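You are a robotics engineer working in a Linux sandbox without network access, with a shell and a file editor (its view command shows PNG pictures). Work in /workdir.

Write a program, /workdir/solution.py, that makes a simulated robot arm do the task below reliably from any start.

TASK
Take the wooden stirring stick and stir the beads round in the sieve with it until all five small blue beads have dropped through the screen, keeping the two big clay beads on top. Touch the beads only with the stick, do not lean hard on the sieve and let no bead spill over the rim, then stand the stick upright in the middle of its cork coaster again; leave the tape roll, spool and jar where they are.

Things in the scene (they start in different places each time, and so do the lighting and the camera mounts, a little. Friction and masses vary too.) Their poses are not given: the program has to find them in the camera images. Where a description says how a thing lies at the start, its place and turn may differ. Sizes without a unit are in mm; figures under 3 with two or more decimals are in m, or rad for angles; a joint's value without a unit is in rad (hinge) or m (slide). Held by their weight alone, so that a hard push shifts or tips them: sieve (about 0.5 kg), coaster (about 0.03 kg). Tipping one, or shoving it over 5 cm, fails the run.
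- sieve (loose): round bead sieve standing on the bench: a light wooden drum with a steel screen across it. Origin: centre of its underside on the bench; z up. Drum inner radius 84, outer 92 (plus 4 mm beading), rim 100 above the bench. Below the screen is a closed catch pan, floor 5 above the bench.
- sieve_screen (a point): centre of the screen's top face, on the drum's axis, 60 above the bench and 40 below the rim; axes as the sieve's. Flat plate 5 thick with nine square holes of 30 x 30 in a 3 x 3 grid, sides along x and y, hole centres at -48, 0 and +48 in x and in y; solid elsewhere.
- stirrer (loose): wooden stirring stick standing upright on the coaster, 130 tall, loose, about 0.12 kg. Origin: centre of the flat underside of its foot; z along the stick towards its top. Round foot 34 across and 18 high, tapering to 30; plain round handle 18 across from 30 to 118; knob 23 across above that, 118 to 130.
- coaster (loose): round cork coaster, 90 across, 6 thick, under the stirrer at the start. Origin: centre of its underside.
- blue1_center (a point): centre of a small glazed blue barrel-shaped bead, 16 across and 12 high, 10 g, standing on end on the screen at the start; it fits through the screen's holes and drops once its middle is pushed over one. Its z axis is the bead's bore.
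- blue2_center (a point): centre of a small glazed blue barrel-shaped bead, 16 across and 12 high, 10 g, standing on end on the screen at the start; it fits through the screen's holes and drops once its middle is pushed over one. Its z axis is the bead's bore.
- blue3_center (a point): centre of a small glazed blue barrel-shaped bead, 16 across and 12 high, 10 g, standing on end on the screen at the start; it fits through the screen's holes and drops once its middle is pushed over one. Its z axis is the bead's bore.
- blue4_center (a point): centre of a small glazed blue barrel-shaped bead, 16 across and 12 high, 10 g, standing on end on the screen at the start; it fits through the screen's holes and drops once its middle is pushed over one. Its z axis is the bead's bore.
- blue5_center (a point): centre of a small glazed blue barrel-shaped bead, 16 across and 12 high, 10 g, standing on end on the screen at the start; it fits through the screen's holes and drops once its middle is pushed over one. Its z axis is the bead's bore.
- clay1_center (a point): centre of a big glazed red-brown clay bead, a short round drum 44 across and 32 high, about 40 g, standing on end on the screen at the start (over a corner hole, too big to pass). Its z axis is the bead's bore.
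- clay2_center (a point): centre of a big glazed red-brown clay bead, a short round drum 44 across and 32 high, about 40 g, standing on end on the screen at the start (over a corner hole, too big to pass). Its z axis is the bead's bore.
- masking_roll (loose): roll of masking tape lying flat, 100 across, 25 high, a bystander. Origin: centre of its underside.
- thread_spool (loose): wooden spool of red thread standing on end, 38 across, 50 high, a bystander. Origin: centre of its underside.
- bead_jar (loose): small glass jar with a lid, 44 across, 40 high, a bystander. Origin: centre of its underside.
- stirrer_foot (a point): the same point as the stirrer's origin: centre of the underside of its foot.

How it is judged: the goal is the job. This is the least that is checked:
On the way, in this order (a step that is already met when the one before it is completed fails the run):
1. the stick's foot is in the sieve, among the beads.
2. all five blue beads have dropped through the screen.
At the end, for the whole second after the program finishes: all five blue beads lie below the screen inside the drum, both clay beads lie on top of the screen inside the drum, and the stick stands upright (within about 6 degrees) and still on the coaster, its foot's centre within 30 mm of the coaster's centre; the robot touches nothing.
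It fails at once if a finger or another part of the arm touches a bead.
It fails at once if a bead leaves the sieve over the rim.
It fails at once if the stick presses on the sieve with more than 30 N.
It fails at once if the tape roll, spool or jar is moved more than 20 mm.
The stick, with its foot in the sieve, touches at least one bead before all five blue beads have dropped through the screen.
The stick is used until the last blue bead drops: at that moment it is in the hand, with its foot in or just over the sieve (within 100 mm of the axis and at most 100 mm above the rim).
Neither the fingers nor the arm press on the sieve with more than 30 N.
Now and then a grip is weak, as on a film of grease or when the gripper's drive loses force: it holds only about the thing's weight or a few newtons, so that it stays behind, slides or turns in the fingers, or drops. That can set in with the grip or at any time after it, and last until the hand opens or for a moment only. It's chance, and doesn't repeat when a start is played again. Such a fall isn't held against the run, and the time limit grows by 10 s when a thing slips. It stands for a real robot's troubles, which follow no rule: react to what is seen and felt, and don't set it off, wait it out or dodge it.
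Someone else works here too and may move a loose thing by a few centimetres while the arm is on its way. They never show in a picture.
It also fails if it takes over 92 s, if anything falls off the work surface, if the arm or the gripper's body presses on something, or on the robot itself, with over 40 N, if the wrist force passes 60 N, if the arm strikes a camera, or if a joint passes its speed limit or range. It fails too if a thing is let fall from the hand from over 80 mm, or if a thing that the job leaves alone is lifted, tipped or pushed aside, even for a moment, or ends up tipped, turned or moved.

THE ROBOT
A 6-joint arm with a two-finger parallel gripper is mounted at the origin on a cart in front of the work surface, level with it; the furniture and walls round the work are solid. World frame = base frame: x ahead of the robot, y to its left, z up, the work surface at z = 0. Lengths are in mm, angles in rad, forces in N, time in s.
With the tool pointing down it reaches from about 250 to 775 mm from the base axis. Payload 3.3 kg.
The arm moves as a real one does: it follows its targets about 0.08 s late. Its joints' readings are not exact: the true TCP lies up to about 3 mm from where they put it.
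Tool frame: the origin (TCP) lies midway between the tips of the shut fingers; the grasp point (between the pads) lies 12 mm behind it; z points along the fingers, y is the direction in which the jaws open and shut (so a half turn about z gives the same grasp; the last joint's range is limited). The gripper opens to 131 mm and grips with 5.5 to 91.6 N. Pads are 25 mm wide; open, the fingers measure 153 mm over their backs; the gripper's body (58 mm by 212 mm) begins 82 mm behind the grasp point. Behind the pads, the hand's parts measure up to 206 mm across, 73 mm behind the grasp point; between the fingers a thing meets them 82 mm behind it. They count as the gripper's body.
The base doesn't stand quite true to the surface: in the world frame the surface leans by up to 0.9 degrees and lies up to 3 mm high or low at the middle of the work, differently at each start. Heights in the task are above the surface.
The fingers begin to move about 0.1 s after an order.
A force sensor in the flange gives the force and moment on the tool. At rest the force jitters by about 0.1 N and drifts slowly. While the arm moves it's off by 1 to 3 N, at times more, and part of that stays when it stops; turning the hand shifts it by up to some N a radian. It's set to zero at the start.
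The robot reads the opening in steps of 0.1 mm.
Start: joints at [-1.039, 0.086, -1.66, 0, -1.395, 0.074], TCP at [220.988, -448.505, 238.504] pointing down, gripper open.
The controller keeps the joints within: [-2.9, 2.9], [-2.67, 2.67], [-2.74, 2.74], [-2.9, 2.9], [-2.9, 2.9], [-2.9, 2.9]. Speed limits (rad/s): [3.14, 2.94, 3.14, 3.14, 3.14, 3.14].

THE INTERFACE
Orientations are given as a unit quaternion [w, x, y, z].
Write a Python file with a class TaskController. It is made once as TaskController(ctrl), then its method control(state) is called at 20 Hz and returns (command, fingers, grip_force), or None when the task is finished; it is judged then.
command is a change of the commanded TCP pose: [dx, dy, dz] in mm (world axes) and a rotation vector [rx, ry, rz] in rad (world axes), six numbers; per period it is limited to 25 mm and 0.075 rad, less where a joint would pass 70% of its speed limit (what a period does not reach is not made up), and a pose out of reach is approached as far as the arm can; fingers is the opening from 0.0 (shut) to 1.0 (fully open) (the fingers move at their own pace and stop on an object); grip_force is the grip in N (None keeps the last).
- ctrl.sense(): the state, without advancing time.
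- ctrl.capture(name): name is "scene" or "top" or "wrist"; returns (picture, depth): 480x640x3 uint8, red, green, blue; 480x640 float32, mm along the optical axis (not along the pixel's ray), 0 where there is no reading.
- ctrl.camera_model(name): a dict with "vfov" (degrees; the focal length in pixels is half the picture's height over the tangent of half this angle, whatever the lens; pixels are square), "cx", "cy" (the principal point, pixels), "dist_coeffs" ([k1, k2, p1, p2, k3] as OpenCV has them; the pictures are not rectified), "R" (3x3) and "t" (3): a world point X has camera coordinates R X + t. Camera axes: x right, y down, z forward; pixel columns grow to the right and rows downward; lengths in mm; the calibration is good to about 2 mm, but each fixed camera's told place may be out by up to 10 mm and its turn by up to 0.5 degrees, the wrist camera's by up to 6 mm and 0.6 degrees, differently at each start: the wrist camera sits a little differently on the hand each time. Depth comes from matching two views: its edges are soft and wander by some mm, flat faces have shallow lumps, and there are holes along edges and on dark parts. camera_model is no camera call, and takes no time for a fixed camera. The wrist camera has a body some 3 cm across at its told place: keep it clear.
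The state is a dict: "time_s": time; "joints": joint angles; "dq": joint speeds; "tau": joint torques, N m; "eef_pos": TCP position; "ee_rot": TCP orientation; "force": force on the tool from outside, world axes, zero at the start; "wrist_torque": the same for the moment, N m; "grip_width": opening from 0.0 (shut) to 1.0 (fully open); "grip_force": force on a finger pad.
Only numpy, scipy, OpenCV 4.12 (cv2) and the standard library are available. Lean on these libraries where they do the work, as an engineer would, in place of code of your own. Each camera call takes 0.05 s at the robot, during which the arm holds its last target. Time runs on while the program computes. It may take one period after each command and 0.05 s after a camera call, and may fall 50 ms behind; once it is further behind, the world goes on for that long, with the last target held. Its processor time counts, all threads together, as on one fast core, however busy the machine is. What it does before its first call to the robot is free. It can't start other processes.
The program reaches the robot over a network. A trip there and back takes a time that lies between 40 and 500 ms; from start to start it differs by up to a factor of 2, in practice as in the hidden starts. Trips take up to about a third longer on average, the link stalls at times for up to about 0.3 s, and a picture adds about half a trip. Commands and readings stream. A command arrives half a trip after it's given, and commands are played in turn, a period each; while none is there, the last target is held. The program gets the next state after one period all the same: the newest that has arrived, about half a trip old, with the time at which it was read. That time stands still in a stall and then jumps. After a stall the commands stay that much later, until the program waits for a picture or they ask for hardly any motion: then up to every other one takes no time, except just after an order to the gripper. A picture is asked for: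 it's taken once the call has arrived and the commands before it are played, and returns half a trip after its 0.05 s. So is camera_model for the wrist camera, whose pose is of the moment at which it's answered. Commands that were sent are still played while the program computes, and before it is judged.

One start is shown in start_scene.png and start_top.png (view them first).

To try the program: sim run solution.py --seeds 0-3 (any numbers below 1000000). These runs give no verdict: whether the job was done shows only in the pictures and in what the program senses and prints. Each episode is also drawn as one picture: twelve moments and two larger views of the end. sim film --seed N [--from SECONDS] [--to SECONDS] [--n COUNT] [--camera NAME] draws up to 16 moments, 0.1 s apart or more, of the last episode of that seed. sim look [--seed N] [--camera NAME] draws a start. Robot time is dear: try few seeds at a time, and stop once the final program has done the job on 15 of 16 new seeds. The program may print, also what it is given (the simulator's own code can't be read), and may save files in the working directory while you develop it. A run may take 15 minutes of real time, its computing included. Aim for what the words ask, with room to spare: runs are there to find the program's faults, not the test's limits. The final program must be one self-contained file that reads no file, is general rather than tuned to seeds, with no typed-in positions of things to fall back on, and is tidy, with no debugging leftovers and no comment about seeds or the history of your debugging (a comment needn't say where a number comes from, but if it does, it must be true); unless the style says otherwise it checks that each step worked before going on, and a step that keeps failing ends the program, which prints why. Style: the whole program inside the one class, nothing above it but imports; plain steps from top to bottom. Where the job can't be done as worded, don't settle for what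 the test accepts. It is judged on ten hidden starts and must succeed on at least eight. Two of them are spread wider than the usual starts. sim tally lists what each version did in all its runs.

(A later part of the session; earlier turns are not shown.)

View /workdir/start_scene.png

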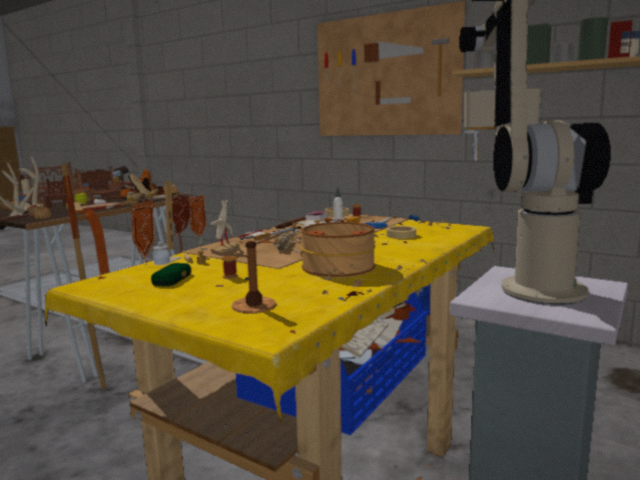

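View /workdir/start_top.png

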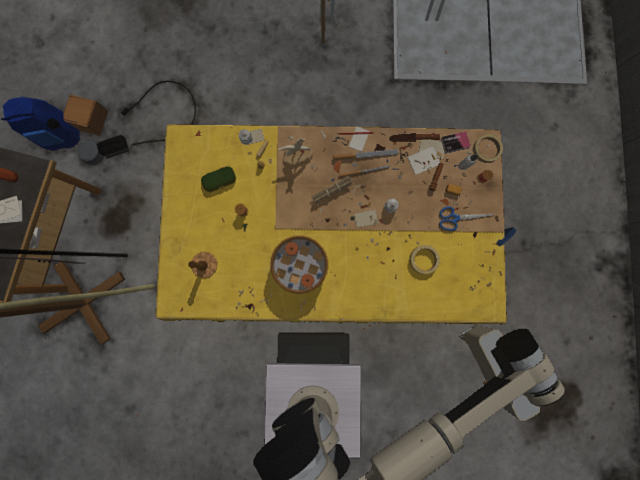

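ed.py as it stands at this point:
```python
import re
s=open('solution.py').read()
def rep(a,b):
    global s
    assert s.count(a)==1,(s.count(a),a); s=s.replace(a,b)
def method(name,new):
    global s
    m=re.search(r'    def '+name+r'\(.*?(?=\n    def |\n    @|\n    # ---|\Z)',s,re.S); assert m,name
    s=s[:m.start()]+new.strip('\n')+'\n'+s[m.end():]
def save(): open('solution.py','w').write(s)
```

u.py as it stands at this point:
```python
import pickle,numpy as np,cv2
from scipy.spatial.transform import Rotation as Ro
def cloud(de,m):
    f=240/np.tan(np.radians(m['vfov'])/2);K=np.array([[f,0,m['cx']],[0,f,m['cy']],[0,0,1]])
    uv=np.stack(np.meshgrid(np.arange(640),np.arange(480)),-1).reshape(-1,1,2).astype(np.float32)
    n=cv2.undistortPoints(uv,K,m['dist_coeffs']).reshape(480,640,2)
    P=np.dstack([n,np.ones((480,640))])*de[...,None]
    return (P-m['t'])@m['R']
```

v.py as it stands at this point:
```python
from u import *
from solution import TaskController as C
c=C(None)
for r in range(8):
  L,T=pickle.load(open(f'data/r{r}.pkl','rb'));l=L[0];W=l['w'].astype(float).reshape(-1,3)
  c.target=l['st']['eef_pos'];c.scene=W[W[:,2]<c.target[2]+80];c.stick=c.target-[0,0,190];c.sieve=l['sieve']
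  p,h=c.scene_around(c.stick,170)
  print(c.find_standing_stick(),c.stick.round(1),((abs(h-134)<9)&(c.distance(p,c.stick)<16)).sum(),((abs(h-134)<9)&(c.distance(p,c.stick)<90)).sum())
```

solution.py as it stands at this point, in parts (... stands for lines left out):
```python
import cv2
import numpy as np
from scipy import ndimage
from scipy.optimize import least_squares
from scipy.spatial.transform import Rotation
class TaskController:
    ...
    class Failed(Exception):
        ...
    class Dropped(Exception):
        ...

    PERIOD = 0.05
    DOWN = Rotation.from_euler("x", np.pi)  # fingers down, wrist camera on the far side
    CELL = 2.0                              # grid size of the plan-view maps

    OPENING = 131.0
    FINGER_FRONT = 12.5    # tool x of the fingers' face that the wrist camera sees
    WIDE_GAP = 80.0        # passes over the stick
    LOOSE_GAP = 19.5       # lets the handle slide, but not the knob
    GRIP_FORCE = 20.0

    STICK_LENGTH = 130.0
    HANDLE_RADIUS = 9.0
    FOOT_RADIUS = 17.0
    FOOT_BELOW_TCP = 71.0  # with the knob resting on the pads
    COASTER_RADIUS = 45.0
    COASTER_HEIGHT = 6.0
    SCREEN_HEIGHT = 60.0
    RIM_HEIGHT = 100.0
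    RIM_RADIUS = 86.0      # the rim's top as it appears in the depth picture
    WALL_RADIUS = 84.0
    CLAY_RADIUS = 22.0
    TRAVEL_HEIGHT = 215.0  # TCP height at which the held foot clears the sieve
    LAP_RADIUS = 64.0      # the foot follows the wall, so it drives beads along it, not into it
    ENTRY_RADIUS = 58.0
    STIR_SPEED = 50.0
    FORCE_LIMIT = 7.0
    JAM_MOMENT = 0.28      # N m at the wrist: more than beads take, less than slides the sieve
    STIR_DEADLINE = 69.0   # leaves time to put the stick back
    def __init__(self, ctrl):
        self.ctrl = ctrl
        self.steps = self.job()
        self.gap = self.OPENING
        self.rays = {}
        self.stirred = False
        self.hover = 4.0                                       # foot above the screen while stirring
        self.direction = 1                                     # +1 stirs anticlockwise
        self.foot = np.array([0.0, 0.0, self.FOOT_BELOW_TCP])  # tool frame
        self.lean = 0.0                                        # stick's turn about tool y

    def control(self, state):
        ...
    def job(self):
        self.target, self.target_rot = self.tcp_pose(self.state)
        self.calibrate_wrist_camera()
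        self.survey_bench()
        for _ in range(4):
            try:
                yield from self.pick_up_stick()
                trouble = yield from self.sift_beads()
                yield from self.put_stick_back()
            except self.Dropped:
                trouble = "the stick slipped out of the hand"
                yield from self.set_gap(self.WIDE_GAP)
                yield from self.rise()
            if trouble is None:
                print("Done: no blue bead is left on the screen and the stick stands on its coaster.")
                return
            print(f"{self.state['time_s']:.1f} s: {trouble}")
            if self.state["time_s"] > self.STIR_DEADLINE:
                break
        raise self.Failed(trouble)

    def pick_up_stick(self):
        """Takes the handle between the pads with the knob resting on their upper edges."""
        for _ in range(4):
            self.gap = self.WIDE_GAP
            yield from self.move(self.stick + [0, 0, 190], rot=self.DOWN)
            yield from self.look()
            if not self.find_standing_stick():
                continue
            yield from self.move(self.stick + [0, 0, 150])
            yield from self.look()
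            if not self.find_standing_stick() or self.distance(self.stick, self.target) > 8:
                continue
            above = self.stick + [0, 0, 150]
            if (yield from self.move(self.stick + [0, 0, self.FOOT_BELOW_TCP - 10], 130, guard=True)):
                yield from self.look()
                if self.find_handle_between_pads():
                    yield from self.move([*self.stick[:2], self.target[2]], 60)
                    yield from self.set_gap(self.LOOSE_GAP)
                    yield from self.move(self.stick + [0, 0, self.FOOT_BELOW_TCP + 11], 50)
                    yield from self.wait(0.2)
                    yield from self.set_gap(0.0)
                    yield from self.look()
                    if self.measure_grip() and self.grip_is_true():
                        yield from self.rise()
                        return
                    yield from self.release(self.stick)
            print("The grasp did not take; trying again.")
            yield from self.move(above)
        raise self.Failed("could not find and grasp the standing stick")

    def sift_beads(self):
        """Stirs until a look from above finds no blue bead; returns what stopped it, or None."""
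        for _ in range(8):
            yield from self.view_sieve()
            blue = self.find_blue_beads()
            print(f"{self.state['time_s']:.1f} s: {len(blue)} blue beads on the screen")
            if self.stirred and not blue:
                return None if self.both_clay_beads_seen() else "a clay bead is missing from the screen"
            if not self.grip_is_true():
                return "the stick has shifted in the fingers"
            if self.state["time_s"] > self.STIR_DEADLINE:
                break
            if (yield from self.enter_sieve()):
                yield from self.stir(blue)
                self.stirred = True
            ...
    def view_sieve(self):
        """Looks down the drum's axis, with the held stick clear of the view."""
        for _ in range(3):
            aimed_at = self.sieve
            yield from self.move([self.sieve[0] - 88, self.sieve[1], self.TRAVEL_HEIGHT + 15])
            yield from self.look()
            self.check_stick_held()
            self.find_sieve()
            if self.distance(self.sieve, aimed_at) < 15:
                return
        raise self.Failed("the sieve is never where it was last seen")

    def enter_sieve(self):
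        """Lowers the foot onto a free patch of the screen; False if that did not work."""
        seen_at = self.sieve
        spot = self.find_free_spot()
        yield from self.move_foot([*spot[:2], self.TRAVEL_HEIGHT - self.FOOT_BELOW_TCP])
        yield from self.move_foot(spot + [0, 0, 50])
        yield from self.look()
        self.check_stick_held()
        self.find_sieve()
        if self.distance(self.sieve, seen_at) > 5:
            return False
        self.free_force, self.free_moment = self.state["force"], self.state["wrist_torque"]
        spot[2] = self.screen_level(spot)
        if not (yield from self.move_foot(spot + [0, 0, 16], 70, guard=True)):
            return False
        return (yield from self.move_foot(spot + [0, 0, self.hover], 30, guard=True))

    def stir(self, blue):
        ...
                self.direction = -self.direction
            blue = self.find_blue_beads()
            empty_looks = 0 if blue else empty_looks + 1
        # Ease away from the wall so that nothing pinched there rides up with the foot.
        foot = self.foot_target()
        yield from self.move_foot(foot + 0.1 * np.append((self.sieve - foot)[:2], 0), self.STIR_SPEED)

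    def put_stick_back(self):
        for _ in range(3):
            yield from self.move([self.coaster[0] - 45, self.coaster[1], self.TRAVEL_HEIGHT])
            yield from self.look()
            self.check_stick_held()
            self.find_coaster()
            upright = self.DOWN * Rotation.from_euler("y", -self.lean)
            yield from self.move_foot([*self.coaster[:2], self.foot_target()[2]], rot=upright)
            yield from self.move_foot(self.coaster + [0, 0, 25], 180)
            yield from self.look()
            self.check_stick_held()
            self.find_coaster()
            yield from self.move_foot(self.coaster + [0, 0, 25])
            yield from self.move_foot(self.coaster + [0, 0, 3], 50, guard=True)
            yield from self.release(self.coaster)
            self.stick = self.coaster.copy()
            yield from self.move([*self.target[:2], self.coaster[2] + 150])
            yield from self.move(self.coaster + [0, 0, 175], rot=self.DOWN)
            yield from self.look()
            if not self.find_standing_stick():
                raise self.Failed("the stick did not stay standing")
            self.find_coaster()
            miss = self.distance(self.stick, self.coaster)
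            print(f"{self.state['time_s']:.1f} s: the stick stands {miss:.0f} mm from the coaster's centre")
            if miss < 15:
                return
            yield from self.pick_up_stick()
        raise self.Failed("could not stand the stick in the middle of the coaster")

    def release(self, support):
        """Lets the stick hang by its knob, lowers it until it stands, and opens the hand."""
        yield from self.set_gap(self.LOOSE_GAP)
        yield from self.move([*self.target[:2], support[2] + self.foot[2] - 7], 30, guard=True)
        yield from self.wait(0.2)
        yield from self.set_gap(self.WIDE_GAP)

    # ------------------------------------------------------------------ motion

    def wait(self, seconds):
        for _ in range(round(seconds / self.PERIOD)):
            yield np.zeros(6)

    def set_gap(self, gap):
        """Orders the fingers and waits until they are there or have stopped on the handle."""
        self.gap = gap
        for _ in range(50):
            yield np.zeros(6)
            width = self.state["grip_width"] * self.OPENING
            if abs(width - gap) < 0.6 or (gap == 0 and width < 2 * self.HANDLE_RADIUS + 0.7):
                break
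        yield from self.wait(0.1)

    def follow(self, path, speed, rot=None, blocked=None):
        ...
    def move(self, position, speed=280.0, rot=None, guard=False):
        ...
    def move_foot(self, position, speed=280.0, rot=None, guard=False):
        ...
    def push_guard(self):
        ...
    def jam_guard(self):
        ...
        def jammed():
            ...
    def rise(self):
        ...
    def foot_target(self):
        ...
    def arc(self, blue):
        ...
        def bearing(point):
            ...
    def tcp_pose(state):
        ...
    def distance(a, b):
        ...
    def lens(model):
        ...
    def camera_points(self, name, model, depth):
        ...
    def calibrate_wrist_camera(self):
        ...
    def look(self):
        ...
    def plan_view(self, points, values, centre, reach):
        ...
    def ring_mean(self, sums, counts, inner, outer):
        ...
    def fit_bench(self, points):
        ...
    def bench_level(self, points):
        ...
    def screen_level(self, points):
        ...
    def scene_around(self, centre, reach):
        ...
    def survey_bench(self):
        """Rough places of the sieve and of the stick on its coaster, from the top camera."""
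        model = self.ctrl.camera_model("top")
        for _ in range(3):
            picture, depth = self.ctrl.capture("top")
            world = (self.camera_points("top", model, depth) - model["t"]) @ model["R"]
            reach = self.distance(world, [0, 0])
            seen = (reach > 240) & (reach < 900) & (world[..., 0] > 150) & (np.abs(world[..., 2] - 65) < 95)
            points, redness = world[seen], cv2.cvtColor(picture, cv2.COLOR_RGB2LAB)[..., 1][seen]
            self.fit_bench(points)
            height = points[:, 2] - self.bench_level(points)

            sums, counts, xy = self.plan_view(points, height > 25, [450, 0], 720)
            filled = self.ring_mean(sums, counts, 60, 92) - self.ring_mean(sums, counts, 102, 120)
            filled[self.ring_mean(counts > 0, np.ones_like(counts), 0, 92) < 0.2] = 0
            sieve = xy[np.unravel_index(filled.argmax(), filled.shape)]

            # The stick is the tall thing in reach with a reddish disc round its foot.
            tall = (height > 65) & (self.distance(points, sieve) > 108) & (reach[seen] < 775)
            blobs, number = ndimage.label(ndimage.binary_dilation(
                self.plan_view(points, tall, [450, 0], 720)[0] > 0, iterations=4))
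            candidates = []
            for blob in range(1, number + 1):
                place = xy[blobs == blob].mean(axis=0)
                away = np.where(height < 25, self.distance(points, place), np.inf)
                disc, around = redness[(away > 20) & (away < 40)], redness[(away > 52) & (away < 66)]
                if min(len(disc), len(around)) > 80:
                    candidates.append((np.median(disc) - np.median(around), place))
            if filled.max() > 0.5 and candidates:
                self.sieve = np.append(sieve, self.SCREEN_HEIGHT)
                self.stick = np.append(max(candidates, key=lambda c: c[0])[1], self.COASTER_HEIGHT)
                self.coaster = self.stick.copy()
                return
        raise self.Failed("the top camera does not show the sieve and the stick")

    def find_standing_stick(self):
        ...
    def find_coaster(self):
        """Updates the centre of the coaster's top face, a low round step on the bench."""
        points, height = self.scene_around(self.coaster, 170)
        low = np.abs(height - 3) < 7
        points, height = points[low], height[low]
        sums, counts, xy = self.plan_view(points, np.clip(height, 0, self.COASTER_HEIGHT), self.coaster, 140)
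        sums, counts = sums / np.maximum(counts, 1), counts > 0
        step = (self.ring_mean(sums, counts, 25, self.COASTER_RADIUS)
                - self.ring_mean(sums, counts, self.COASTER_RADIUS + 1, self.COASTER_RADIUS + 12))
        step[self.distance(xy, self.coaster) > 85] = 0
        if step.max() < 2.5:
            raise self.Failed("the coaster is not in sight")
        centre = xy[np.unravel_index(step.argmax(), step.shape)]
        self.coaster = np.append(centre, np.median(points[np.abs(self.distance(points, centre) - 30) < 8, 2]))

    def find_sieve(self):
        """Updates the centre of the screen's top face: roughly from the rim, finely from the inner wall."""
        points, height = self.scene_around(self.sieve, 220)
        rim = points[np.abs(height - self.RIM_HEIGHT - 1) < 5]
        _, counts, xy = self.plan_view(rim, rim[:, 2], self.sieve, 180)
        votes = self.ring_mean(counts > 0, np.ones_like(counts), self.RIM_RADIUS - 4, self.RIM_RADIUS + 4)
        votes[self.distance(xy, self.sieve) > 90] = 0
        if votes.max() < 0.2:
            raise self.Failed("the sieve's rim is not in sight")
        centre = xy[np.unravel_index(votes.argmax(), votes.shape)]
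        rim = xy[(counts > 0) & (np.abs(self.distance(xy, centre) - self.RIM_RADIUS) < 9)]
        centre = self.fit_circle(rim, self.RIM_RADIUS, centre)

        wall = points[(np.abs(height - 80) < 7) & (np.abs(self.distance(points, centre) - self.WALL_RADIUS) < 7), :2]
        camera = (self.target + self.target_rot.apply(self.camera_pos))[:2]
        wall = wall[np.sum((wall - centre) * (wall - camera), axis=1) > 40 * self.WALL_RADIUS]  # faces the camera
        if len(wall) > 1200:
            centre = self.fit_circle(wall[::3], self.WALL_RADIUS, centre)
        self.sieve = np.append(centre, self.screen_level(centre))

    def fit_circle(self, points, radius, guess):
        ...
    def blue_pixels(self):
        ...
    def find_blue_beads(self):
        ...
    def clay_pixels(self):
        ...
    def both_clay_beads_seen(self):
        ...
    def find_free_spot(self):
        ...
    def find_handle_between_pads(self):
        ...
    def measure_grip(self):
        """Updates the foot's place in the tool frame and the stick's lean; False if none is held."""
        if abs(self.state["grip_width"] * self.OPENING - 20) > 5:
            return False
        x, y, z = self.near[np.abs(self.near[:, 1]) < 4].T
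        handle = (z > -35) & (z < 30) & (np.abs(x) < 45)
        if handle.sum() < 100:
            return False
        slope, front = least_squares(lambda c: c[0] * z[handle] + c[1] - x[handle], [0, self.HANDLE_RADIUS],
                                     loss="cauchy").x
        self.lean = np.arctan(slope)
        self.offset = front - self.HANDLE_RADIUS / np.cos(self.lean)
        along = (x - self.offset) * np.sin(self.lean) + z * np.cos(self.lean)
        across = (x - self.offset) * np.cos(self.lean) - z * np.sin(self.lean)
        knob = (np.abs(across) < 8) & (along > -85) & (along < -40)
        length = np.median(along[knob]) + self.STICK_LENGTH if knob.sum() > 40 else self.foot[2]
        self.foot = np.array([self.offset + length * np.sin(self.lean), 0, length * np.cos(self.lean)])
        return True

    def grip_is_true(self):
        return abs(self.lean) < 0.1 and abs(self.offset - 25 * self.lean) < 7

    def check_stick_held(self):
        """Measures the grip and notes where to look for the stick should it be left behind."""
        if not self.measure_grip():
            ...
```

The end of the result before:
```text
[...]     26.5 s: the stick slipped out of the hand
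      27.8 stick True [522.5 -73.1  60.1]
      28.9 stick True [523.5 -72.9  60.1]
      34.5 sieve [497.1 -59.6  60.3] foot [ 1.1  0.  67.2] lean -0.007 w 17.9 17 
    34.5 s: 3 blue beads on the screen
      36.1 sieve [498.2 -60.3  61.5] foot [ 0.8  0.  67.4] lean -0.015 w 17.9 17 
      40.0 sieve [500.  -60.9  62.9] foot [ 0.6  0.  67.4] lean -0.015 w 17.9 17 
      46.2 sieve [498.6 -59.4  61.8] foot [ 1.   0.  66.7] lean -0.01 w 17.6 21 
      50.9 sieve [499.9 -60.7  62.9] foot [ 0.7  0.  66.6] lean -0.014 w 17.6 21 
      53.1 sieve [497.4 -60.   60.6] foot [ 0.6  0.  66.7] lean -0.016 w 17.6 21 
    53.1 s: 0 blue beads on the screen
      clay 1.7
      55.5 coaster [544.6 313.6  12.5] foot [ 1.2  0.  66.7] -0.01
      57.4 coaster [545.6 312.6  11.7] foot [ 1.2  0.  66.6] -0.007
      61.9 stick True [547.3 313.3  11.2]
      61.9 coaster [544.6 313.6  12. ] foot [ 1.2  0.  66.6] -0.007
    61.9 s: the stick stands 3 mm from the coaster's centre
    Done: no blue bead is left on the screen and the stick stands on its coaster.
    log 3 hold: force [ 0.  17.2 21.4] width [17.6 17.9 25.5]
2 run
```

```bash
cd /workdir; cat > e5.py <<'E'
from ed import *
rep("WIDE_GAP = 80.0","WIDE_GAP = 66.0")
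rep('''                yield from self.set_gap(self.WIDE_GAP)
                yield from self.rise()
''','''                if self.finger_gap() > self.HANDLE_RADIUS:
                    yield from self.set_gap(self.WIDE_GAP)
                yield from self.rise()
''')
rep('''            width = self.state["grip_width"] * self.OPENING
''','''            width = self.finger_gap()
''')
rep('abs(self.state["grip_width"] * self.OPENING - 20) > 5','abs(self.finger_gap() - 20) > 5')
rep('''    def set_gap(''','''    def finger_gap(self):
        return self.state["grip_width"] * self.OPENING

    def set_gap(''')
method('pick_up_stick','''
    def pick_up_stick(self):
        for _ in range(4):
            self.gap = self.WIDE_GAP
            yield from self.move(self.stick + [0, 0, 190], rot=self.DOWN)
            yield from self.look()
            if not self.find_standing_stick():
                continue
            above = self.stick + [0, 0, 150]
            yield from self.move(above)
            yield from self.look()
            if not self.find_standing_stick() or self.distance(self.stick, above) > 8:
                continue
            if self.coaster is None:
                self.coaster = self.stick.copy()
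            if (yield from self.grasp()):
                yield from self.rise()
                return
            print(f"{self.state['time_s']:.1f} s: the grasp did not take")
            yield from self.move([*self.target[:2], above[2]])
        raise self.Failed("could not find the stick standing and grasp it")

    def grasp(self):
        """Takes the handle between the pads with the knob resting on their upper edges."""
        if not (yield from self.move(self.stick + [0, 0, self.FOOT_BELOW_TCP - 10], 130, guard=True)):
            return False
        yield from self.look()
        if not self.find_handle_between_pads():
            return False
        yield from self.move([*self.stick[:2], self.target[2]], 60)
        yield from self.set_gap(self.LOOSE_GAP)
        yield from self.move(self.stick + [0, 0, self.FOOT_BELOW_TCP + 11], 50)
        yield from self.wait(0.2)
        yield from self.set_gap(0.0)
        yield from self.look()
        if self.measure_grip() and self.grip_is_true():
            return True
        yield from self.release(self.stick)
        return False
''')
rep("                self.coaster = self.stick.copy()\n                return\n","                return\n")
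rep("        self.stirred = False\n","        self.coaster = None\n        self.stirred = False\n")
rep('''            self.find_sieve()
            if self.distance(self.sieve, aimed_at) < 15:''','''            if self.find_sieve() and self.distance(self.sieve, aimed_at) < 15:''')
rep("the sieve is never where it was last seen","could not get a clear view of the sieve")
rep('''        self.find_sieve()
        if self.distance(self.sieve, seen_at) > 5:''','''        if not self.find_sieve() or self.distance(self.sieve, seen_at) > 5:''')
rep('''            self.find_sieve()
            if not self.grip_is_true():''','''            if not (self.find_sieve() and self.grip_is_true()):''')
rep('''raise self.Failed("the sieve's rim is not in sight")''','return False')
rep('''self.screen_level(centre))
''','''self.screen_level(centre))
        return True
''')
rep('raise self.Failed("the coaster is not in sight")','return False')
rep('''- 30) < 8, 2]))
''','''- 30) < 8, 2]))
        return True
''')
method('put_stick_back','''
    def put_stick_back(self):
        for _ in range(3):
            yield from self.approach_coaster()
            yield from self.move_foot(self.coaster + [0, 0, 25], rot=self.upright())
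            yield from self.move_foot(self.coaster + [0, 0, 3], 50, guard=True)
            yield from self.release(self.coaster)
            self.stick = self.coaster.copy()
            yield from self.move([*self.target[:2], self.coaster[2] + 150])
            yield from self.move(self.coaster + [0, 0, 175], rot=self.DOWN)
            yield from self.look()
            if self.find_standing_stick() and self.find_coaster():
                miss = self.distance(self.stick, self.coaster)
                print(f"{self.state['time_s']:.1f} s: the stick stands {miss:.0f} mm from the coaster's centre")
                if miss < 15:
                    return
            yield from self.pick_up_stick()
        raise self.Failed("could not stand the stick in the middle of the coaster")

    def approach_coaster(self):
        """Finds the coaster afresh and brings the foot close above it."""
        for _ in range(3):
            yield from self.move([self.coaster[0] - 45, self.coaster[1], self.TRAVEL_HEIGHT])
            yield from self.look()
            self.check_stick_held()
            if not self.find_coaster():
                continue
            yield from self.move_foot([*self.coaster[:2], self.foot_target()[2]], rot=self.upright())
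            yield from self.move_foot(self.coaster + [0, 0, 25], 180)
            yield from self.look()
            self.check_stick_held()
            if self.find_coaster():
                return
            yield from self.rise()
        raise self.Failed("could not find the coaster")
''')
rep('''    def grip_is_true(self):''','''    def upright(self):
        """The hand's orientation in which the held stick is vertical."""
        return self.DOWN * Rotation.from_euler("y", -self.lean)

    def grip_is_true(self):''')
rep('''        self.lean = 0.0                                        # stick's turn about tool y
''','''        self.lean = 0.0                                        # stick's turn about tool y
        self.offset = 0.0                                      # tool x of its axis at the fingertips
''')
rep('''(height > 65) & (self''','''(height > 55) & (self''')
rep('''                if min(len(disc), len(around)) > 80:
''','''                if min(len(disc), len(around)) > 80 and np.median(disc) > np.median(around):
''')
save()
E
python3 e5.py
sed -i "s/super().find_sieve();\(.*\)$/r=super().find_sieve();\1;return r/; s/super().find_coaster();\(.*\)$/r=super().find_coaster();\1;return r/" wrap.py
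cat > v.py <<'E'
from u import *
src=open('solution.py').read().replace("            if filled.max() > 0.5","            print(round(filled.max(),2),tall.sum(),[(c[0],c[1].round().tolist()) for c in candidates])\n            if filled.max() > 0.5")
exec(src)
class K:
    def camera_model(s,n):return d[n][2]
    def capture(s,n):return d[n][:2]
import time
for k in range(10):
    d=pickle.load(open(f'data/d{k}.pkl','rb'));t=time.time();TaskController(K()).survey_bench();print(round(time.time()-t,2))
E
python3 v.py; cat solution.py
```

```text
0.9 37 [(np.float64(9.0), [574.0, 248.0])]
0.44
0.91 48 [(np.float64(12.0), [436.0, -240.0])]
0.3
0.89 55 [(np.float64(12.0), [432.0, -310.0])]
0.29
0.9 31 [(np.float64(11.0), [463.0, -240.0])]
0.29
0.9 93 [(np.float64(23.0), [374.0, 401.0])]
0.29
0.92 50 [(np.float64(23.0), [464.0, 278.0])]
0.29
0.84 50 [(np.float64(1.0), [290.0, -539.0]), (np.float64(16.0), [466.0, 310.0])]
0.31
0.92 58 [(np.float64(17.0), [363.0, 267.0])]
0.31
0.88 17 [(np.float64(24.0), [572.0, 208.0])]
0.28
0.82 68 [(np.float64(2.0), [308.0, -511.0]), (np.float64(19.0), [538.0, 421.0])]
0.29
import cv2
import numpy as np
from scipy import ndimage
from scipy.optimize import least_squares
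from scipy.spatial.transform import Rotation


class TaskController:
    """Stirs the blue beads through the sieve and stands the stick back on its coaster.

    The steps are generators that yield one command per control period; job() is the plan.
    Lengths are in mm, angles in rad, forces in N, times in s.
    """

    class Failed(Exception):
        """A step kept failing; the message says why."""

    class Dropped(Exception):
        """The stick is no longer in the hand."""

    PERIOD = 0.05
    DOWN = Rotation.from_euler("x", np.pi)  # fingers down, wrist camera on the far side
    CELL = 2.0                              # grid size of the plan-view maps

    OPENING = 131.0
    FINGER_FRONT = 12.5    # tool x of the fingers' face that the wrist camera sees
    WIDE_GAP = 66.0        # passes over the stick
    LOOSE_GAP = 19.5       # lets the handle slide, but not the knob
    GRIP_FORCE = 20.0

    STICK_LENGTH = 130.0
    HANDLE_RADIUS = 9.0
    FOOT_RADIUS = 17.0
    FOOT_BELOW_TCP = 71.0  # with the knob resting on the pads
    COASTER_RADIUS = 45.0
    COASTER_HEIGHT = 6.0
    SCREEN_HEIGHT = 60.0
    RIM_HEIGHT = 100.0
    RIM_RADIUS = 86.0      # the rim's top as it appears in the depth picture
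    WALL_RADIUS = 84.0
    CLAY_RADIUS = 22.0

    TRAVEL_HEIGHT = 215.0  # TCP height at which the held foot clears the sieve
    LAP_RADIUS = 64.0      # the foot follows the wall, so it drives beads along it, not into it
    ENTRY_RADIUS = 58.0
    STIR_SPEED = 50.0
    FORCE_LIMIT = 7.0
    JAM_MOMENT = 0.28      # N m at the wrist: more than beads take, less than slides the sieve
    STIR_DEADLINE = 69.0   # leaves time to put the stick back

    def __init__(self, ctrl):
        self.ctrl = ctrl
        self.steps = self.job()
        self.gap = self.OPENING
        self.rays = {}
        self.coaster = None
        self.stirred = False
        self.hover = 4.0                                       # foot above the screen while stirring
        self.direction = 1                                     # +1 stirs anticlockwise
        self.foot = np.array([0.0, 0.0, self.FOOT_BELOW_TCP])  # tool frame
        self.lean = 0.0                                        # stick's turn about tool y
        self.offset = 0.0                                      # tool x of its axis at the fingertips

    def control(self, state):
        self.state = state
        try:
            command = next(self.steps)
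        except StopIteration:
            return None
        except self.Failed as reason:
            print(f"Stopped: {reason}")
            return None
        return command, self.gap / self.OPENING, self.GRIP_FORCE

    # ------------------------------------------------------------------ the plan

    def job(self):
        self.target, self.target_rot = self.tcp_pose(self.state)
        self.calibrate_wrist_camera()
        self.survey_bench()
        for _ in range(4):
            try:
                yield from self.pick_up_stick()
                trouble = yield from self.sift_beads()
                yield from self.put_stick_back()
            except self.Dropped:
                trouble = "the stick slipped out of the hand"
                if self.finger_gap() > self.HANDLE_RADIUS:
                    yield from self.set_gap(self.WIDE_GAP)
                yield from self.rise()
            if trouble is None:
                print("Done: no blue bead is left on the screen and the stick stands on its coaster.")
                return
            print(f"{self.state['time_s']:.1f} s: {trouble}")
            if self.state["time_s"] > self.STIR_DEADLINE:
                break
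        raise self.Failed(trouble)

    def pick_up_stick(self):
        for _ in range(4):
            self.gap = self.WIDE_GAP
            yield from self.move(self.stick + [0, 0, 190], rot=self.DOWN)
            yield from self.look()
            if not self.find_standing_stick():
                continue
            above = self.stick + [0, 0, 150]
            yield from self.move(above)
            yield from self.look()
            if not self.find_standing_stick() or self.distance(self.stick, above) > 8:
                continue
            if self.coaster is None:
                self.coaster = self.stick.copy()
            if (yield from self.grasp()):
                yield from self.rise()
                return
            print(f"{self.state['time_s']:.1f} s: the grasp did not take")
            yield from self.move([*self.target[:2], above[2]])
        raise self.Failed("could not find the stick standing and grasp it")

    def grasp(self):
        """Takes the handle between the pads with the knob resting on their upper edges."""
        if not (yield from self.move(self.stick + [0, 0, self.FOOT_BELOW_TCP - 10], 130, guard=True)):
            return False
        yield from self.look()
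        if not self.find_handle_between_pads():
            return False
        yield from self.move([*self.stick[:2], self.target[2]], 60)
        yield from self.set_gap(self.LOOSE_GAP)
        yield from self.move(self.stick + [0, 0, self.FOOT_BELOW_TCP + 11], 50)
        yield from self.wait(0.2)
        yield from self.set_gap(0.0)
        yield from self.look()
        if self.measure_grip() and self.grip_is_true():
            return True
        yield from self.release(self.stick)
        return False

    def sift_beads(self):
        """Stirs until a look from above finds no blue bead; returns what stopped it, or None."""
        for _ in range(8):
            yield from self.view_sieve()
            blue = self.find_blue_beads()
            print(f"{self.state['time_s']:.1f} s: {len(blue)} blue beads on the screen")
            if self.stirred and not blue:
                return None if self.both_clay_beads_seen() else "a clay bead is missing from the screen"
            if not self.grip_is_true():
                return "the stick has shifted in the fingers"
            if self.state["time_s"] > self.STIR_DEADLINE:
                break
            if (yield from self.enter_sieve()):
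                yield from self.stir(blue)
                self.stirred = True
            yield from self.rise()
        return "blue beads are still on the screen after all tries"

    def view_sieve(self):
        """Looks down the drum's axis, with the held stick clear of the view."""
        for _ in range(3):
            aimed_at = self.sieve
            yield from self.move([self.sieve[0] - 88, self.sieve[1], self.TRAVEL_HEIGHT + 15])
            yield from self.look()
            self.check_stick_held()
            if self.find_sieve() and self.distance(self.sieve, aimed_at) < 15:
                return
        raise self.Failed("could not get a clear view of the sieve")

    def enter_sieve(self):
        """Lowers the foot onto a free patch of the screen; False if that did not work."""
        seen_at = self.sieve
        spot = self.find_free_spot()
        yield from self.move_foot([*spot[:2], self.TRAVEL_HEIGHT - self.FOOT_BELOW_TCP])
        yield from self.move_foot(spot + [0, 0, 50])
        yield from self.look()
        self.check_stick_held()
        if not self.find_sieve() or self.distance(self.sieve, seen_at) > 5:
            return False
        self.free_force, self.free_moment = self.state["force"], self.state["wrist_torque"]
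        spot[2] = self.screen_level(spot)
        if not (yield from self.move_foot(spot + [0, 0, 16], 70, guard=True)):
            return False
        return (yield from self.move_foot(spot + [0, 0, self.hover], 30, guard=True))

    def stir(self, blue):
        """Goes round in arcs, with a look after each, until two looks running find no blue bead."""
        empty_looks = 0
        while empty_looks < 2 and self.state["time_s"] < self.STIR_DEADLINE:
            before = self.sieve
            free = yield from self.follow(self.arc(blue), self.STIR_SPEED, blocked=self.jam_guard())
            yield from self.look()
            if self.state["force"][2] - self.free_force[2] > 2.5:  # the foot rests on something
                self.hover = min(self.hover + 1, 7)
            self.check_stick_held()
            if not (self.find_sieve() and self.grip_is_true()):
                break
            if not free or self.distance(self.sieve, before) > 6:
                self.direction = -self.direction
            blue = self.find_blue_beads()
            empty_looks = 0 if blue else empty_looks + 1
        # Ease away from the wall so that nothing pinched there rides up with the foot.
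        foot = self.foot_target()
        yield from self.move_foot(foot + 0.1 * np.append((self.sieve - foot)[:2], 0), self.STIR_SPEED)

    def put_stick_back(self):
        for _ in range(3):
            yield from self.approach_coaster()
            yield from self.move_foot(self.coaster + [0, 0, 25], rot=self.upright())
            yield from self.move_foot(self.coaster + [0, 0, 3], 50, guard=True)
            yield from self.release(self.coaster)
            self.stick = self.coaster.copy()
            yield from self.move([*self.target[:2], self.coaster[2] + 150])
            yield from self.move(self.coaster + [0, 0, 175], rot=self.DOWN)
            yield from self.look()
            if self.find_standing_stick() and self.find_coaster():
                miss = self.distance(self.stick, self.coaster)
                print(f"{self.state['time_s']:.1f} s: the stick stands {miss:.0f} mm from the coaster's centre")
                if miss < 15:
                    return
            yield from self.pick_up_stick()
        raise self.Failed("could not stand the stick in the middle of the coaster")

    def approach_coaster(self):
        """Finds the coaster afresh and brings the foot close above it."""
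        for _ in range(3):
            yield from self.move([self.coaster[0] - 45, self.coaster[1], self.TRAVEL_HEIGHT])
            yield from self.look()
            self.check_stick_held()
            if not self.find_coaster():
                continue
            yield from self.move_foot([*self.coaster[:2], self.foot_target()[2]], rot=self.upright())
            yield from self.move_foot(self.coaster + [0, 0, 25], 180)
            yield from self.look()
            self.check_stick_held()
            if self.find_coaster():
                return
            yield from self.rise()
        raise self.Failed("could not find the coaster")

    def release(self, support):
        """Lets the stick hang by its knob, lowers it until it stands, and opens the hand."""
        yield from self.set_gap(self.LOOSE_GAP)
        yield from self.move([*self.target[:2], support[2] + self.foot[2] - 7], 30, guard=True)
        yield from self.wait(0.2)
        yield from self.set_gap(self.WIDE_GAP)

    # ------------------------------------------------------------------ motion

    def wait(self, seconds):
        for _ in range(round(seconds / self.PERIOD)):
            yield np.zeros(6)

    def finger_gap(self):
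        return self.state["grip_width"] * self.OPENING

    def set_gap(self, gap):
        """Orders the fingers and waits until they are there or have stopped on the handle."""
        self.gap = gap
        for _ in range(50):
            yield np.zeros(6)
            width = self.finger_gap()
            if abs(width - gap) < 0.6 or (gap == 0 and width < 2 * self.HANDLE_RADIUS + 0.7):
                break
        yield from self.wait(0.1)

    def follow(self, path, speed, rot=None, blocked=None):
        """Takes the TCP along a polyline; once blocked() is true, backs off and returns False."""
        path = np.vstack([self.target, path])
        along = np.append(0, np.cumsum(np.linalg.norm(np.diff(path, axis=0), axis=1) + 1e-9))
        turn = np.zeros(3) if rot is None else (rot * self.target_rot.inv()).as_rotvec()
        cruise = max(along[-1] / speed, np.linalg.norm(turn) / 1.0, self.PERIOD)
        ramp = np.hanning(int(np.clip(speed / 30, 4, 10)) + 2)[1:-1]
        shares = np.convolve(np.ones(int(np.ceil(cruise / self.PERIOD))), ramp)
        shares /= shares.sum()
        for share, done in zip(shares, np.cumsum(shares)):
            point = np.array([np.interp(done * along[-1], along, axis) for axis in path.T])
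            step, self.target = point - self.target, point
            self.target_rot = Rotation.from_rotvec(turn * share) * self.target_rot
            yield np.append(step, turn * share)
            if blocked and blocked():
                print(f"{self.state['time_s']:.1f} s: met resistance, backing off")
                felt_at = self.state["eef_pos"]
                yield from self.move([*felt_at[:2], max(felt_at[2], self.target[2])], 200)
                return False
        return True

    def move(self, position, speed=280.0, rot=None, guard=False):
        return (yield from self.follow([position], speed, rot, self.push_guard() if guard else None))

    def move_foot(self, position, speed=280.0, rot=None, guard=False):
        hand = self.target_rot if rot is None else rot
        return (yield from self.move(position - hand.apply(self.foot), speed, rot, guard))

    def push_guard(self):
        rest = self.state["force"]
        return lambda: np.linalg.norm(self.state["force"] - rest) > self.FORCE_LIMIT

    def jam_guard(self):
        """Feels a wedged bead by the wrist moment, which is far less noisy than the force."""
        pushed, moments = self.push_guard(), [0.0, 0.0, 0.0]

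        def jammed():
            moments.append(np.linalg.norm(self.state["wrist_torque"][:2] - self.free_moment[:2]))
            return pushed() or (len(moments) > 12 and min(moments[-3:]) > self.JAM_MOMENT)
        return jammed

    def rise(self):
        yield from self.move([*self.target[:2], self.TRAVEL_HEIGHT], 200)

    def foot_target(self):
        return self.target + self.target_rot.apply(self.foot)

    def arc(self, blue):
        """TCP path along the wall to the sieve's left or right side, where the camera sees most of it.

        Abreast of a blue bead that lies inside the lap, the path dips in to drive it to the middle hole.
        """
        def bearing(point):
            return self.direction * np.arctan2(point[1] - self.sieve[1], point[0] - self.sieve[0])

        start = bearing(self.foot_target())
        sweep = (np.pi / 2 - start - 0.5) % np.pi + 0.5
< truncated lines 341-360 >
...linalg.norm(np.asarray(a)[..., :2] - np.asarray(b)[..., :2], axis=-1)

    @staticmethod
    def lens(model):
        focal = 240 / np.tan(np.radians(model["vfov"]) / 2)
        return np.array([[focal, 0, model["cx"]], [0, focal, model["cy"]], [0, 0, 1]])

    def camera_points(self, name, model, depth):
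        """Camera-frame point of every pixel, NaN where there is no reading."""
        if name not in self.rays:
            pixels = np.dstack(np.meshgrid(np.arange(640.0), np.arange(480.0))).reshape(-1, 1, 2)
            rays = cv2.undistortPoints(pixels, self.lens(model), np.asarray(model["dist_coeffs"]))
            self.rays[name] = np.dstack([rays.reshape(480, 640, 2), np.ones((480, 640))]).astype(np.float32)
        return self.rays[name] * np.where(depth > 0, depth, np.nan)[..., None]

    def calibrate_wrist_camera(self):
        """Finds the camera's pose on the hand, corrected sideways by where it sees the open fingers."""
        self.wrist = self.ctrl.camera_model("wrist")
        position, rot = self.tcp_pose(self.state)
        self.camera_rot = rot.as_matrix().T @ self.wrist["R"].T
        self.camera_pos = rot.inv().apply(-self.wrist["R"].T @ self.wrist["t"] - position)
        _, depth = self.ctrl.capture("wrist")
        points = self.camera_points("wrist", self.wrist, depth)[depth > 0] @ self.camera_rot.T + self.camera_pos
        x, y, z = points.T
        pads = (np.abs(z + 30) < 12) & (np.abs(x) < 8) & (np.abs(y) < 80)
        middle = (np.median(y[pads & (y > 0)]) + np.median(y[pads & (y < 0)])) / 2
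        fronts = (np.abs(z + 55) < 15) & (np.abs(np.abs(y - middle) - 73) < 3)
        shift = np.array([self.FINGER_FRONT - np.median(x[fronts]), -middle, 0])
        self.camera_pos += np.clip(np.nan_to_num(shift), -8, 8)

    def look(self):
        """Lets the arm settle, then takes a wrist picture with its points in both frames."""
        yield from self.wait(0.25)
        self.picture, depth = self.ctrl.capture("wrist")
        self.state = self.ctrl.sense()
        position, rot = self.tcp_pose(self.state)
        in_tool = self.camera_points("wrist", self.wrist, depth) @ self.camera_rot.T + self.camera_pos
        self.world = in_tool @ rot.as_matrix().T + position
        self.near = in_tool[(depth > 0) & (depth < 260)]
        # The scene: what lies beyond the fingers and the stick in them.
        holding = self.gap == 0
        self.hand = in_tool[..., 2] < (0 if holding else -80)
        if holding:
            self.hand |= (in_tool[..., 2] < self.foot[2] - 8) & (self.distance(in_tool, self.foot) < 24)
        self.scene = self.world[(depth > 0) & ~self.hand]

    # ------------------------------------------------------------------ finding things

    def plan_view(self, points, values, centre, reach):
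        """Sums and counts of the values on a square grid, and the xy of the grid's cells."""
        count = int(2 * reach / self.CELL)
        corner = np.asarray(centre[:2]) - reach
        cells = np.floor((points[:, :2] - corner) / self.CELL).astype(int)
        inside = np.all((cells >= 0) & (cells < count), axis=1)
        index = cells[inside] @ [count, 1]
        sums = np.bincount(index, np.asarray(values, float)[inside], count ** 2).reshape(count, count)
        counts = np.bincount(index, minlength=count ** 2).reshape(count, count)
        return sums, counts, corner + (np.indices((count, count)).transpose(1, 2, 0) + 0.5) * self.CELL

    def ring_mean(self, sums, counts, inner, outer):
        """Mean of a plan view over a ring round each cell."""
        half = int(outer / self.CELL) + 1
        radii = np.hypot(*np.mgrid[-half:half + 1, -half:half + 1]) * self.CELL
        kernel = ((radii >= inner) & (radii <= outer)).astype(np.float32)
        total, number = (cv2.filter2D(m.astype(np.float32), -1, kernel, borderType=cv2.BORDER_CONSTANT)
                         for m in (sums, counts))
        return total / np.maximum(number, 20)

    def fit_bench(self, points):
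        """Fits the bench's plane to those of the points that lie near z = 0."""
        bench = points[np.abs(points[:, 2]) < 25]
        if len(bench) < 200:
            raise self.Failed("the bench is not in sight")
        bench = bench[::max(1, len(bench) // 3000)]
        design = np.column_stack([bench[:, :2], np.ones(len(bench))])
        flat = np.ones(len(bench), bool)
        for tolerance in (8, 4, 2.5, 2.5):
            self.bench = np.linalg.lstsq(design[flat], bench[flat, 2], rcond=None)[0]
            flat = np.abs(design @ self.bench - bench[:, 2]) < tolerance

    def bench_level(self, points):
        return points[..., :2] @ self.bench[:2] + self.bench[2]

    def screen_level(self, points):
        return self.bench_level(points) + self.SCREEN_HEIGHT

    def scene_around(self, centre, reach):
        """Scene points near the centre and their heights above the bench."""
        points = self.scene[self.distance(self.scene, centre) < reach]
        self.fit_bench(points)
        return points, points[:, 2] - self.bench_level(points)

    def survey_bench(self):
        """Rough places of the sieve and of the stick on its coaster, from the top camera."""
        model = self.ctrl.camera_model("top")
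        for _ in range(3):
            picture, depth = self.ctrl.capture("top")
            world = (self.camera_points("top", model, depth) - model["t"]) @ model["R"]
            reach = self.distance(world, [0, 0])
            seen = (reach > 240) & (reach < 900) & (world[..., 0] > 150) & (np.abs(world[..., 2] - 65) < 95)
            points, redness = world[seen], cv2.cvtColor(picture, cv2.COLOR_RGB2LAB)[..., 1][seen]
            self.fit_bench(points)
            height = points[:, 2] - self.bench_level(points)

            sums, counts, xy = self.plan_view(points, height > 25, [450, 0], 720)
            filled = self.ring_mean(sums, counts, 60, 92) - self.ring_mean(sums, counts, 102, 120)
            filled[self.ring_mean(counts > 0, np.ones_like(counts), 0, 92) < 0.2] = 0
            sieve = xy[np.unravel_index(filled.argmax(), filled.shape)]

            # The stick is the tall thing in reach with a reddish disc round its foot.
            tall = (height > 55) & (self.distance(points, sieve) > 108) & (reach[seen] < 775)
            blobs, number = ndimage.label(ndimage.binary_dilation(
                self.plan_view(points, tall, [450, 0], 720)[0] > 0, iterations=4))
            candidates = []
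            for blob in range(1, number + 1):
                place = xy[blobs == blob].mean(axis=0)
                away = np.where(height < 25, self.distance(points, place), np.inf)
                disc, around = redness[(away > 20) & (away < 40)], redness[(away > 52) & (away < 66)]
                if min(len(disc), len(around)) > 80 and np.median(disc) > np.median(around):
                    candidates.append((np.median(disc) - np.median(around), place))
            if filled.max() > 0.5 and candidates:
                self.sieve = np.append(sieve, self.SCREEN_HEIGHT)
                self.stick = np.append(max(candidates, key=lambda c: c[0])[1], self.COASTER_HEIGHT)
                return
        raise self.Failed("the top camera does not show the sieve and the stick")

    def find_standing_stick(self):
        """Updates the place of the stick's foot from its knob; False if it isn't seen standing."""
        points, height = self.scene_around(self.stick, 170)
        nearby = (self.distance(points, self.stick) < 90) & (points[:, 2] < self.target[2] - 8)
        supports = [self.COASTER_HEIGHT]
        if self.distance(self.stick, self.sieve) < self.RIM_RADIUS + 10:
            supports.insert(0, self.SCREEN_HEIGHT)
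        for support in supports:
            knob = points[nearby & (np.abs(height - support - self.STICK_LENGTH + 2) < 9)]
            if len(knob) > 100:
                knob = knob[self.distance(knob, np.median(knob, axis=0)) < 16]
            if len(knob) > 100:
                top = np.percentile(knob[:, 2], 60)
                centre = np.percentile(knob[knob[:, 2] > top - 3, :2], [5, 95], axis=0).mean(axis=0)
                self.stick = np.append(centre, top - self.STICK_LENGTH)
                return True
        return False

    def find_coaster(self):
        """Updates the centre of the coaster's top face, a low round step on the bench."""
        points, height = self.scene_around(self.coaster, 170)
        low = np.abs(height - 3) < 7
        points, height = points[low], height[low]
        sums, counts, xy = self.plan_view(points, np.clip(height, 0, self.COASTER_HEIGHT), self.coaster, 140)
        sums, counts = sums / np.maximum(counts, 1), counts > 0
        step = (self.ring_mean(sums, counts, 25, self.COASTER_RADIUS)
                - self.ring_mean(sums, counts, self.COASTER_RADIUS + 1, self.COASTER_RADIUS + 12))
        step[self.distance(xy, self.coaster) > 85] = 0
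        if step.max() < 2.5:
            return False
        centre = xy[np.unravel_index(step.argmax(), step.shape)]
        self.coaster = np.append(centre, np.median(points[np.abs(self.distance(points, centre) - 30) < 8, 2]))
        return True

    def find_sieve(self):
        """Updates the centre of the screen's top face: roughly from the rim, finely from the inner wall."""
        points, height = self.scene_around(self.sieve, 220)
        rim = points[np.abs(height - self.RIM_HEIGHT - 1) < 5]
        _, counts, xy = self.plan_view(rim, rim[:, 2], self.sieve, 180)
        votes = self.ring_mean(counts > 0, np.ones_like(counts), self.RIM_RADIUS - 4, self.RIM_RADIUS + 4)
        votes[self.distance(xy, self.sieve) > 90] = 0
        if votes.max() < 0.2:
            return False
        centre = xy[np.unravel_index(votes.argmax(), votes.shape)]
        rim = xy[(counts > 0) & (np.abs(self.distance(xy, centre) - self.RIM_RADIUS) < 9)]
        centre = self.fit_circle(rim, self.RIM_RADIUS, centre)

        wall = points[(np.abs(height - 80) < 7) & (np.abs(self.distance(points, centre) - self.WALL_RADIUS) < 7), :2]
        camera = (self.target + self.target_rot.apply(self.camera_pos))[:2]
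        wall = wall[np.sum((wall - centre) * (wall - camera), axis=1) > 40 * self.WALL_RADIUS]  # faces the camera
        if len(wall) > 1200:
            centre = self.fit_circle(wall[::3], self.WALL_RADIUS, centre)
        self.sieve = np.append(centre, self.screen_level(centre))
        return True

    def fit_circle(self, points, radius, guess):
        return least_squares(lambda centre: self.distance(points, centre) - radius, guess, loss="soft_l1").x

    def blue_pixels(self):
        return cv2.inRange(cv2.cvtColor(self.picture, cv2.COLOR_RGB2HSV), (92, 80, 25), (120, 255, 255)) > 0

    def find_blue_beads(self):
        """Places of the blue beads on the screen; those seen through its holes lie far lower."""
        on_top = (self.blue_pixels() & ~self.hand & (self.distance(self.world, self.sieve) < self.WALL_RADIUS + 3)
                  & (np.abs(self.world[..., 2] - self.sieve[2] - 15) < 20))
        blobs, number = ndimage.label(ndimage.binary_closing(on_top))
        beads = [self.world[(blobs == blob) & on_top] for blob in range(1, number + 1)]
        return [np.median(bead, axis=0) for bead in beads
                if len(bead) > 30 and np.percentile(bead[:, 2], 75) > self.sieve[2] + 1]

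    def clay_pixels(self):
        rise = self.world[..., 2] - self.sieve[2]
        return (rise > 22) & (rise < 50) & (self.distance(self.world, self.sieve) < self.WALL_RADIUS - 8)

    def both_clay_beads_seen(self):
        """True if what stands tall on the screen covers clearly more than one clay bead does."""
        clay = self.world[self.clay_pixels()]
        _, counts, _ = self.plan_view(clay, clay[:, 2], self.sieve, 100)
        return ndimage.binary_opening(counts > 0).sum() * self.CELL ** 2 > 1.25 * np.pi * self.CLAY_RADIUS ** 2

    def find_free_spot(self):
        """The place near the wall where the foot comes down farthest from all beads."""
        beads = self.world[self.clay_pixels() | (self.blue_pixels() & (self.world[..., 2] > self.sieve[2] - 5))]
        _, counts, xy = self.plan_view(beads, beads[:, 2], self.sieve, 100)
        room = ndimage.distance_transform_edt(~ndimage.binary_opening(counts > 0)) * self.CELL
        # Among places with room enough, the one nearest the robot gives the camera the best view.
        score = np.minimum(room, self.FOOT_RADIUS + 9) - 0.01 * xy[..., 0]
        score[np.abs(self.distance(xy, self.sieve) - self.ENTRY_RADIUS) > 1.5] = -np.inf
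        return np.append(xy[np.unravel_index(score.argmax(), score.shape)], self.sieve[2])

    # ------------------------------------------------------------------ the stick in the hand

    def find_handle_between_pads(self):
        """Updates the stick's place from its handle, seen between the open fingers."""
        x, y, z = self.near.T
        handle = self.near[(np.abs(z + 10) < 20) & (np.abs(y) < self.WIDE_GAP / 2 - 12) & (np.abs(x) < 35)]
        if len(handle) < 200:
            return False
        side = np.median(handle[:, 1])
        front = np.median(handle[np.abs(handle[:, 1] - side) < 4, 0])
        position, rot = self.tcp_pose(self.state)
        self.stick[:2] = (position + rot.apply([front - self.HANDLE_RADIUS, side, 0]))[:2]
        return True

    def measure_grip(self):
        """Updates the foot's place in the tool frame and the stick's lean; False if none is held."""
        if abs(self.finger_gap() - 20) > 5:
            return False
        x, y, z = self.near[np.abs(self.near[:, 1]) < 4].T
        handle = (z > -35) & (z < 30) & (np.abs(x) < 45)
        if handle.sum() < 100:
            return False
        slope, front = least_squares(lambda c: c[0] * z[handle] + c[1] - x[handle], [0, self.HANDLE_RADIUS],
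                                     loss="cauchy").x
        self.lean = np.arctan(slope)
        self.offset = front - self.HANDLE_RADIUS / np.cos(self.lean)
        along = (x - self.offset) * np.sin(self.lean) + z * np.cos(self.lean)
        across = (x - self.offset) * np.cos(self.lean) - z * np.sin(self.lean)
        knob = (np.abs(across) < 8) & (along > -85) & (along < -40)
        length = np.median(along[knob]) + self.STICK_LENGTH if knob.sum() > 40 else self.foot[2]
        self.foot = np.array([self.offset + length * np.sin(self.lean), 0, length * np.cos(self.lean)])
        return True

    def upright(self):
        """The hand's orientation in which the held stick is vertical."""
        return self.DOWN * Rotation.from_euler("y", -self.lean)

    def grip_is_true(self):
        return abs(self.lean) < 0.1 and abs(self.offset - 25 * self.lean) < 7

    def check_stick_held(self):
        """Measures the grip and notes where to look for the stick should it be left behind."""
        if not self.measure_grip():
            raise self.Dropped
        self.stick = np.append(self.foot_target()[:2], self.SCREEN_HEIGHT)
```

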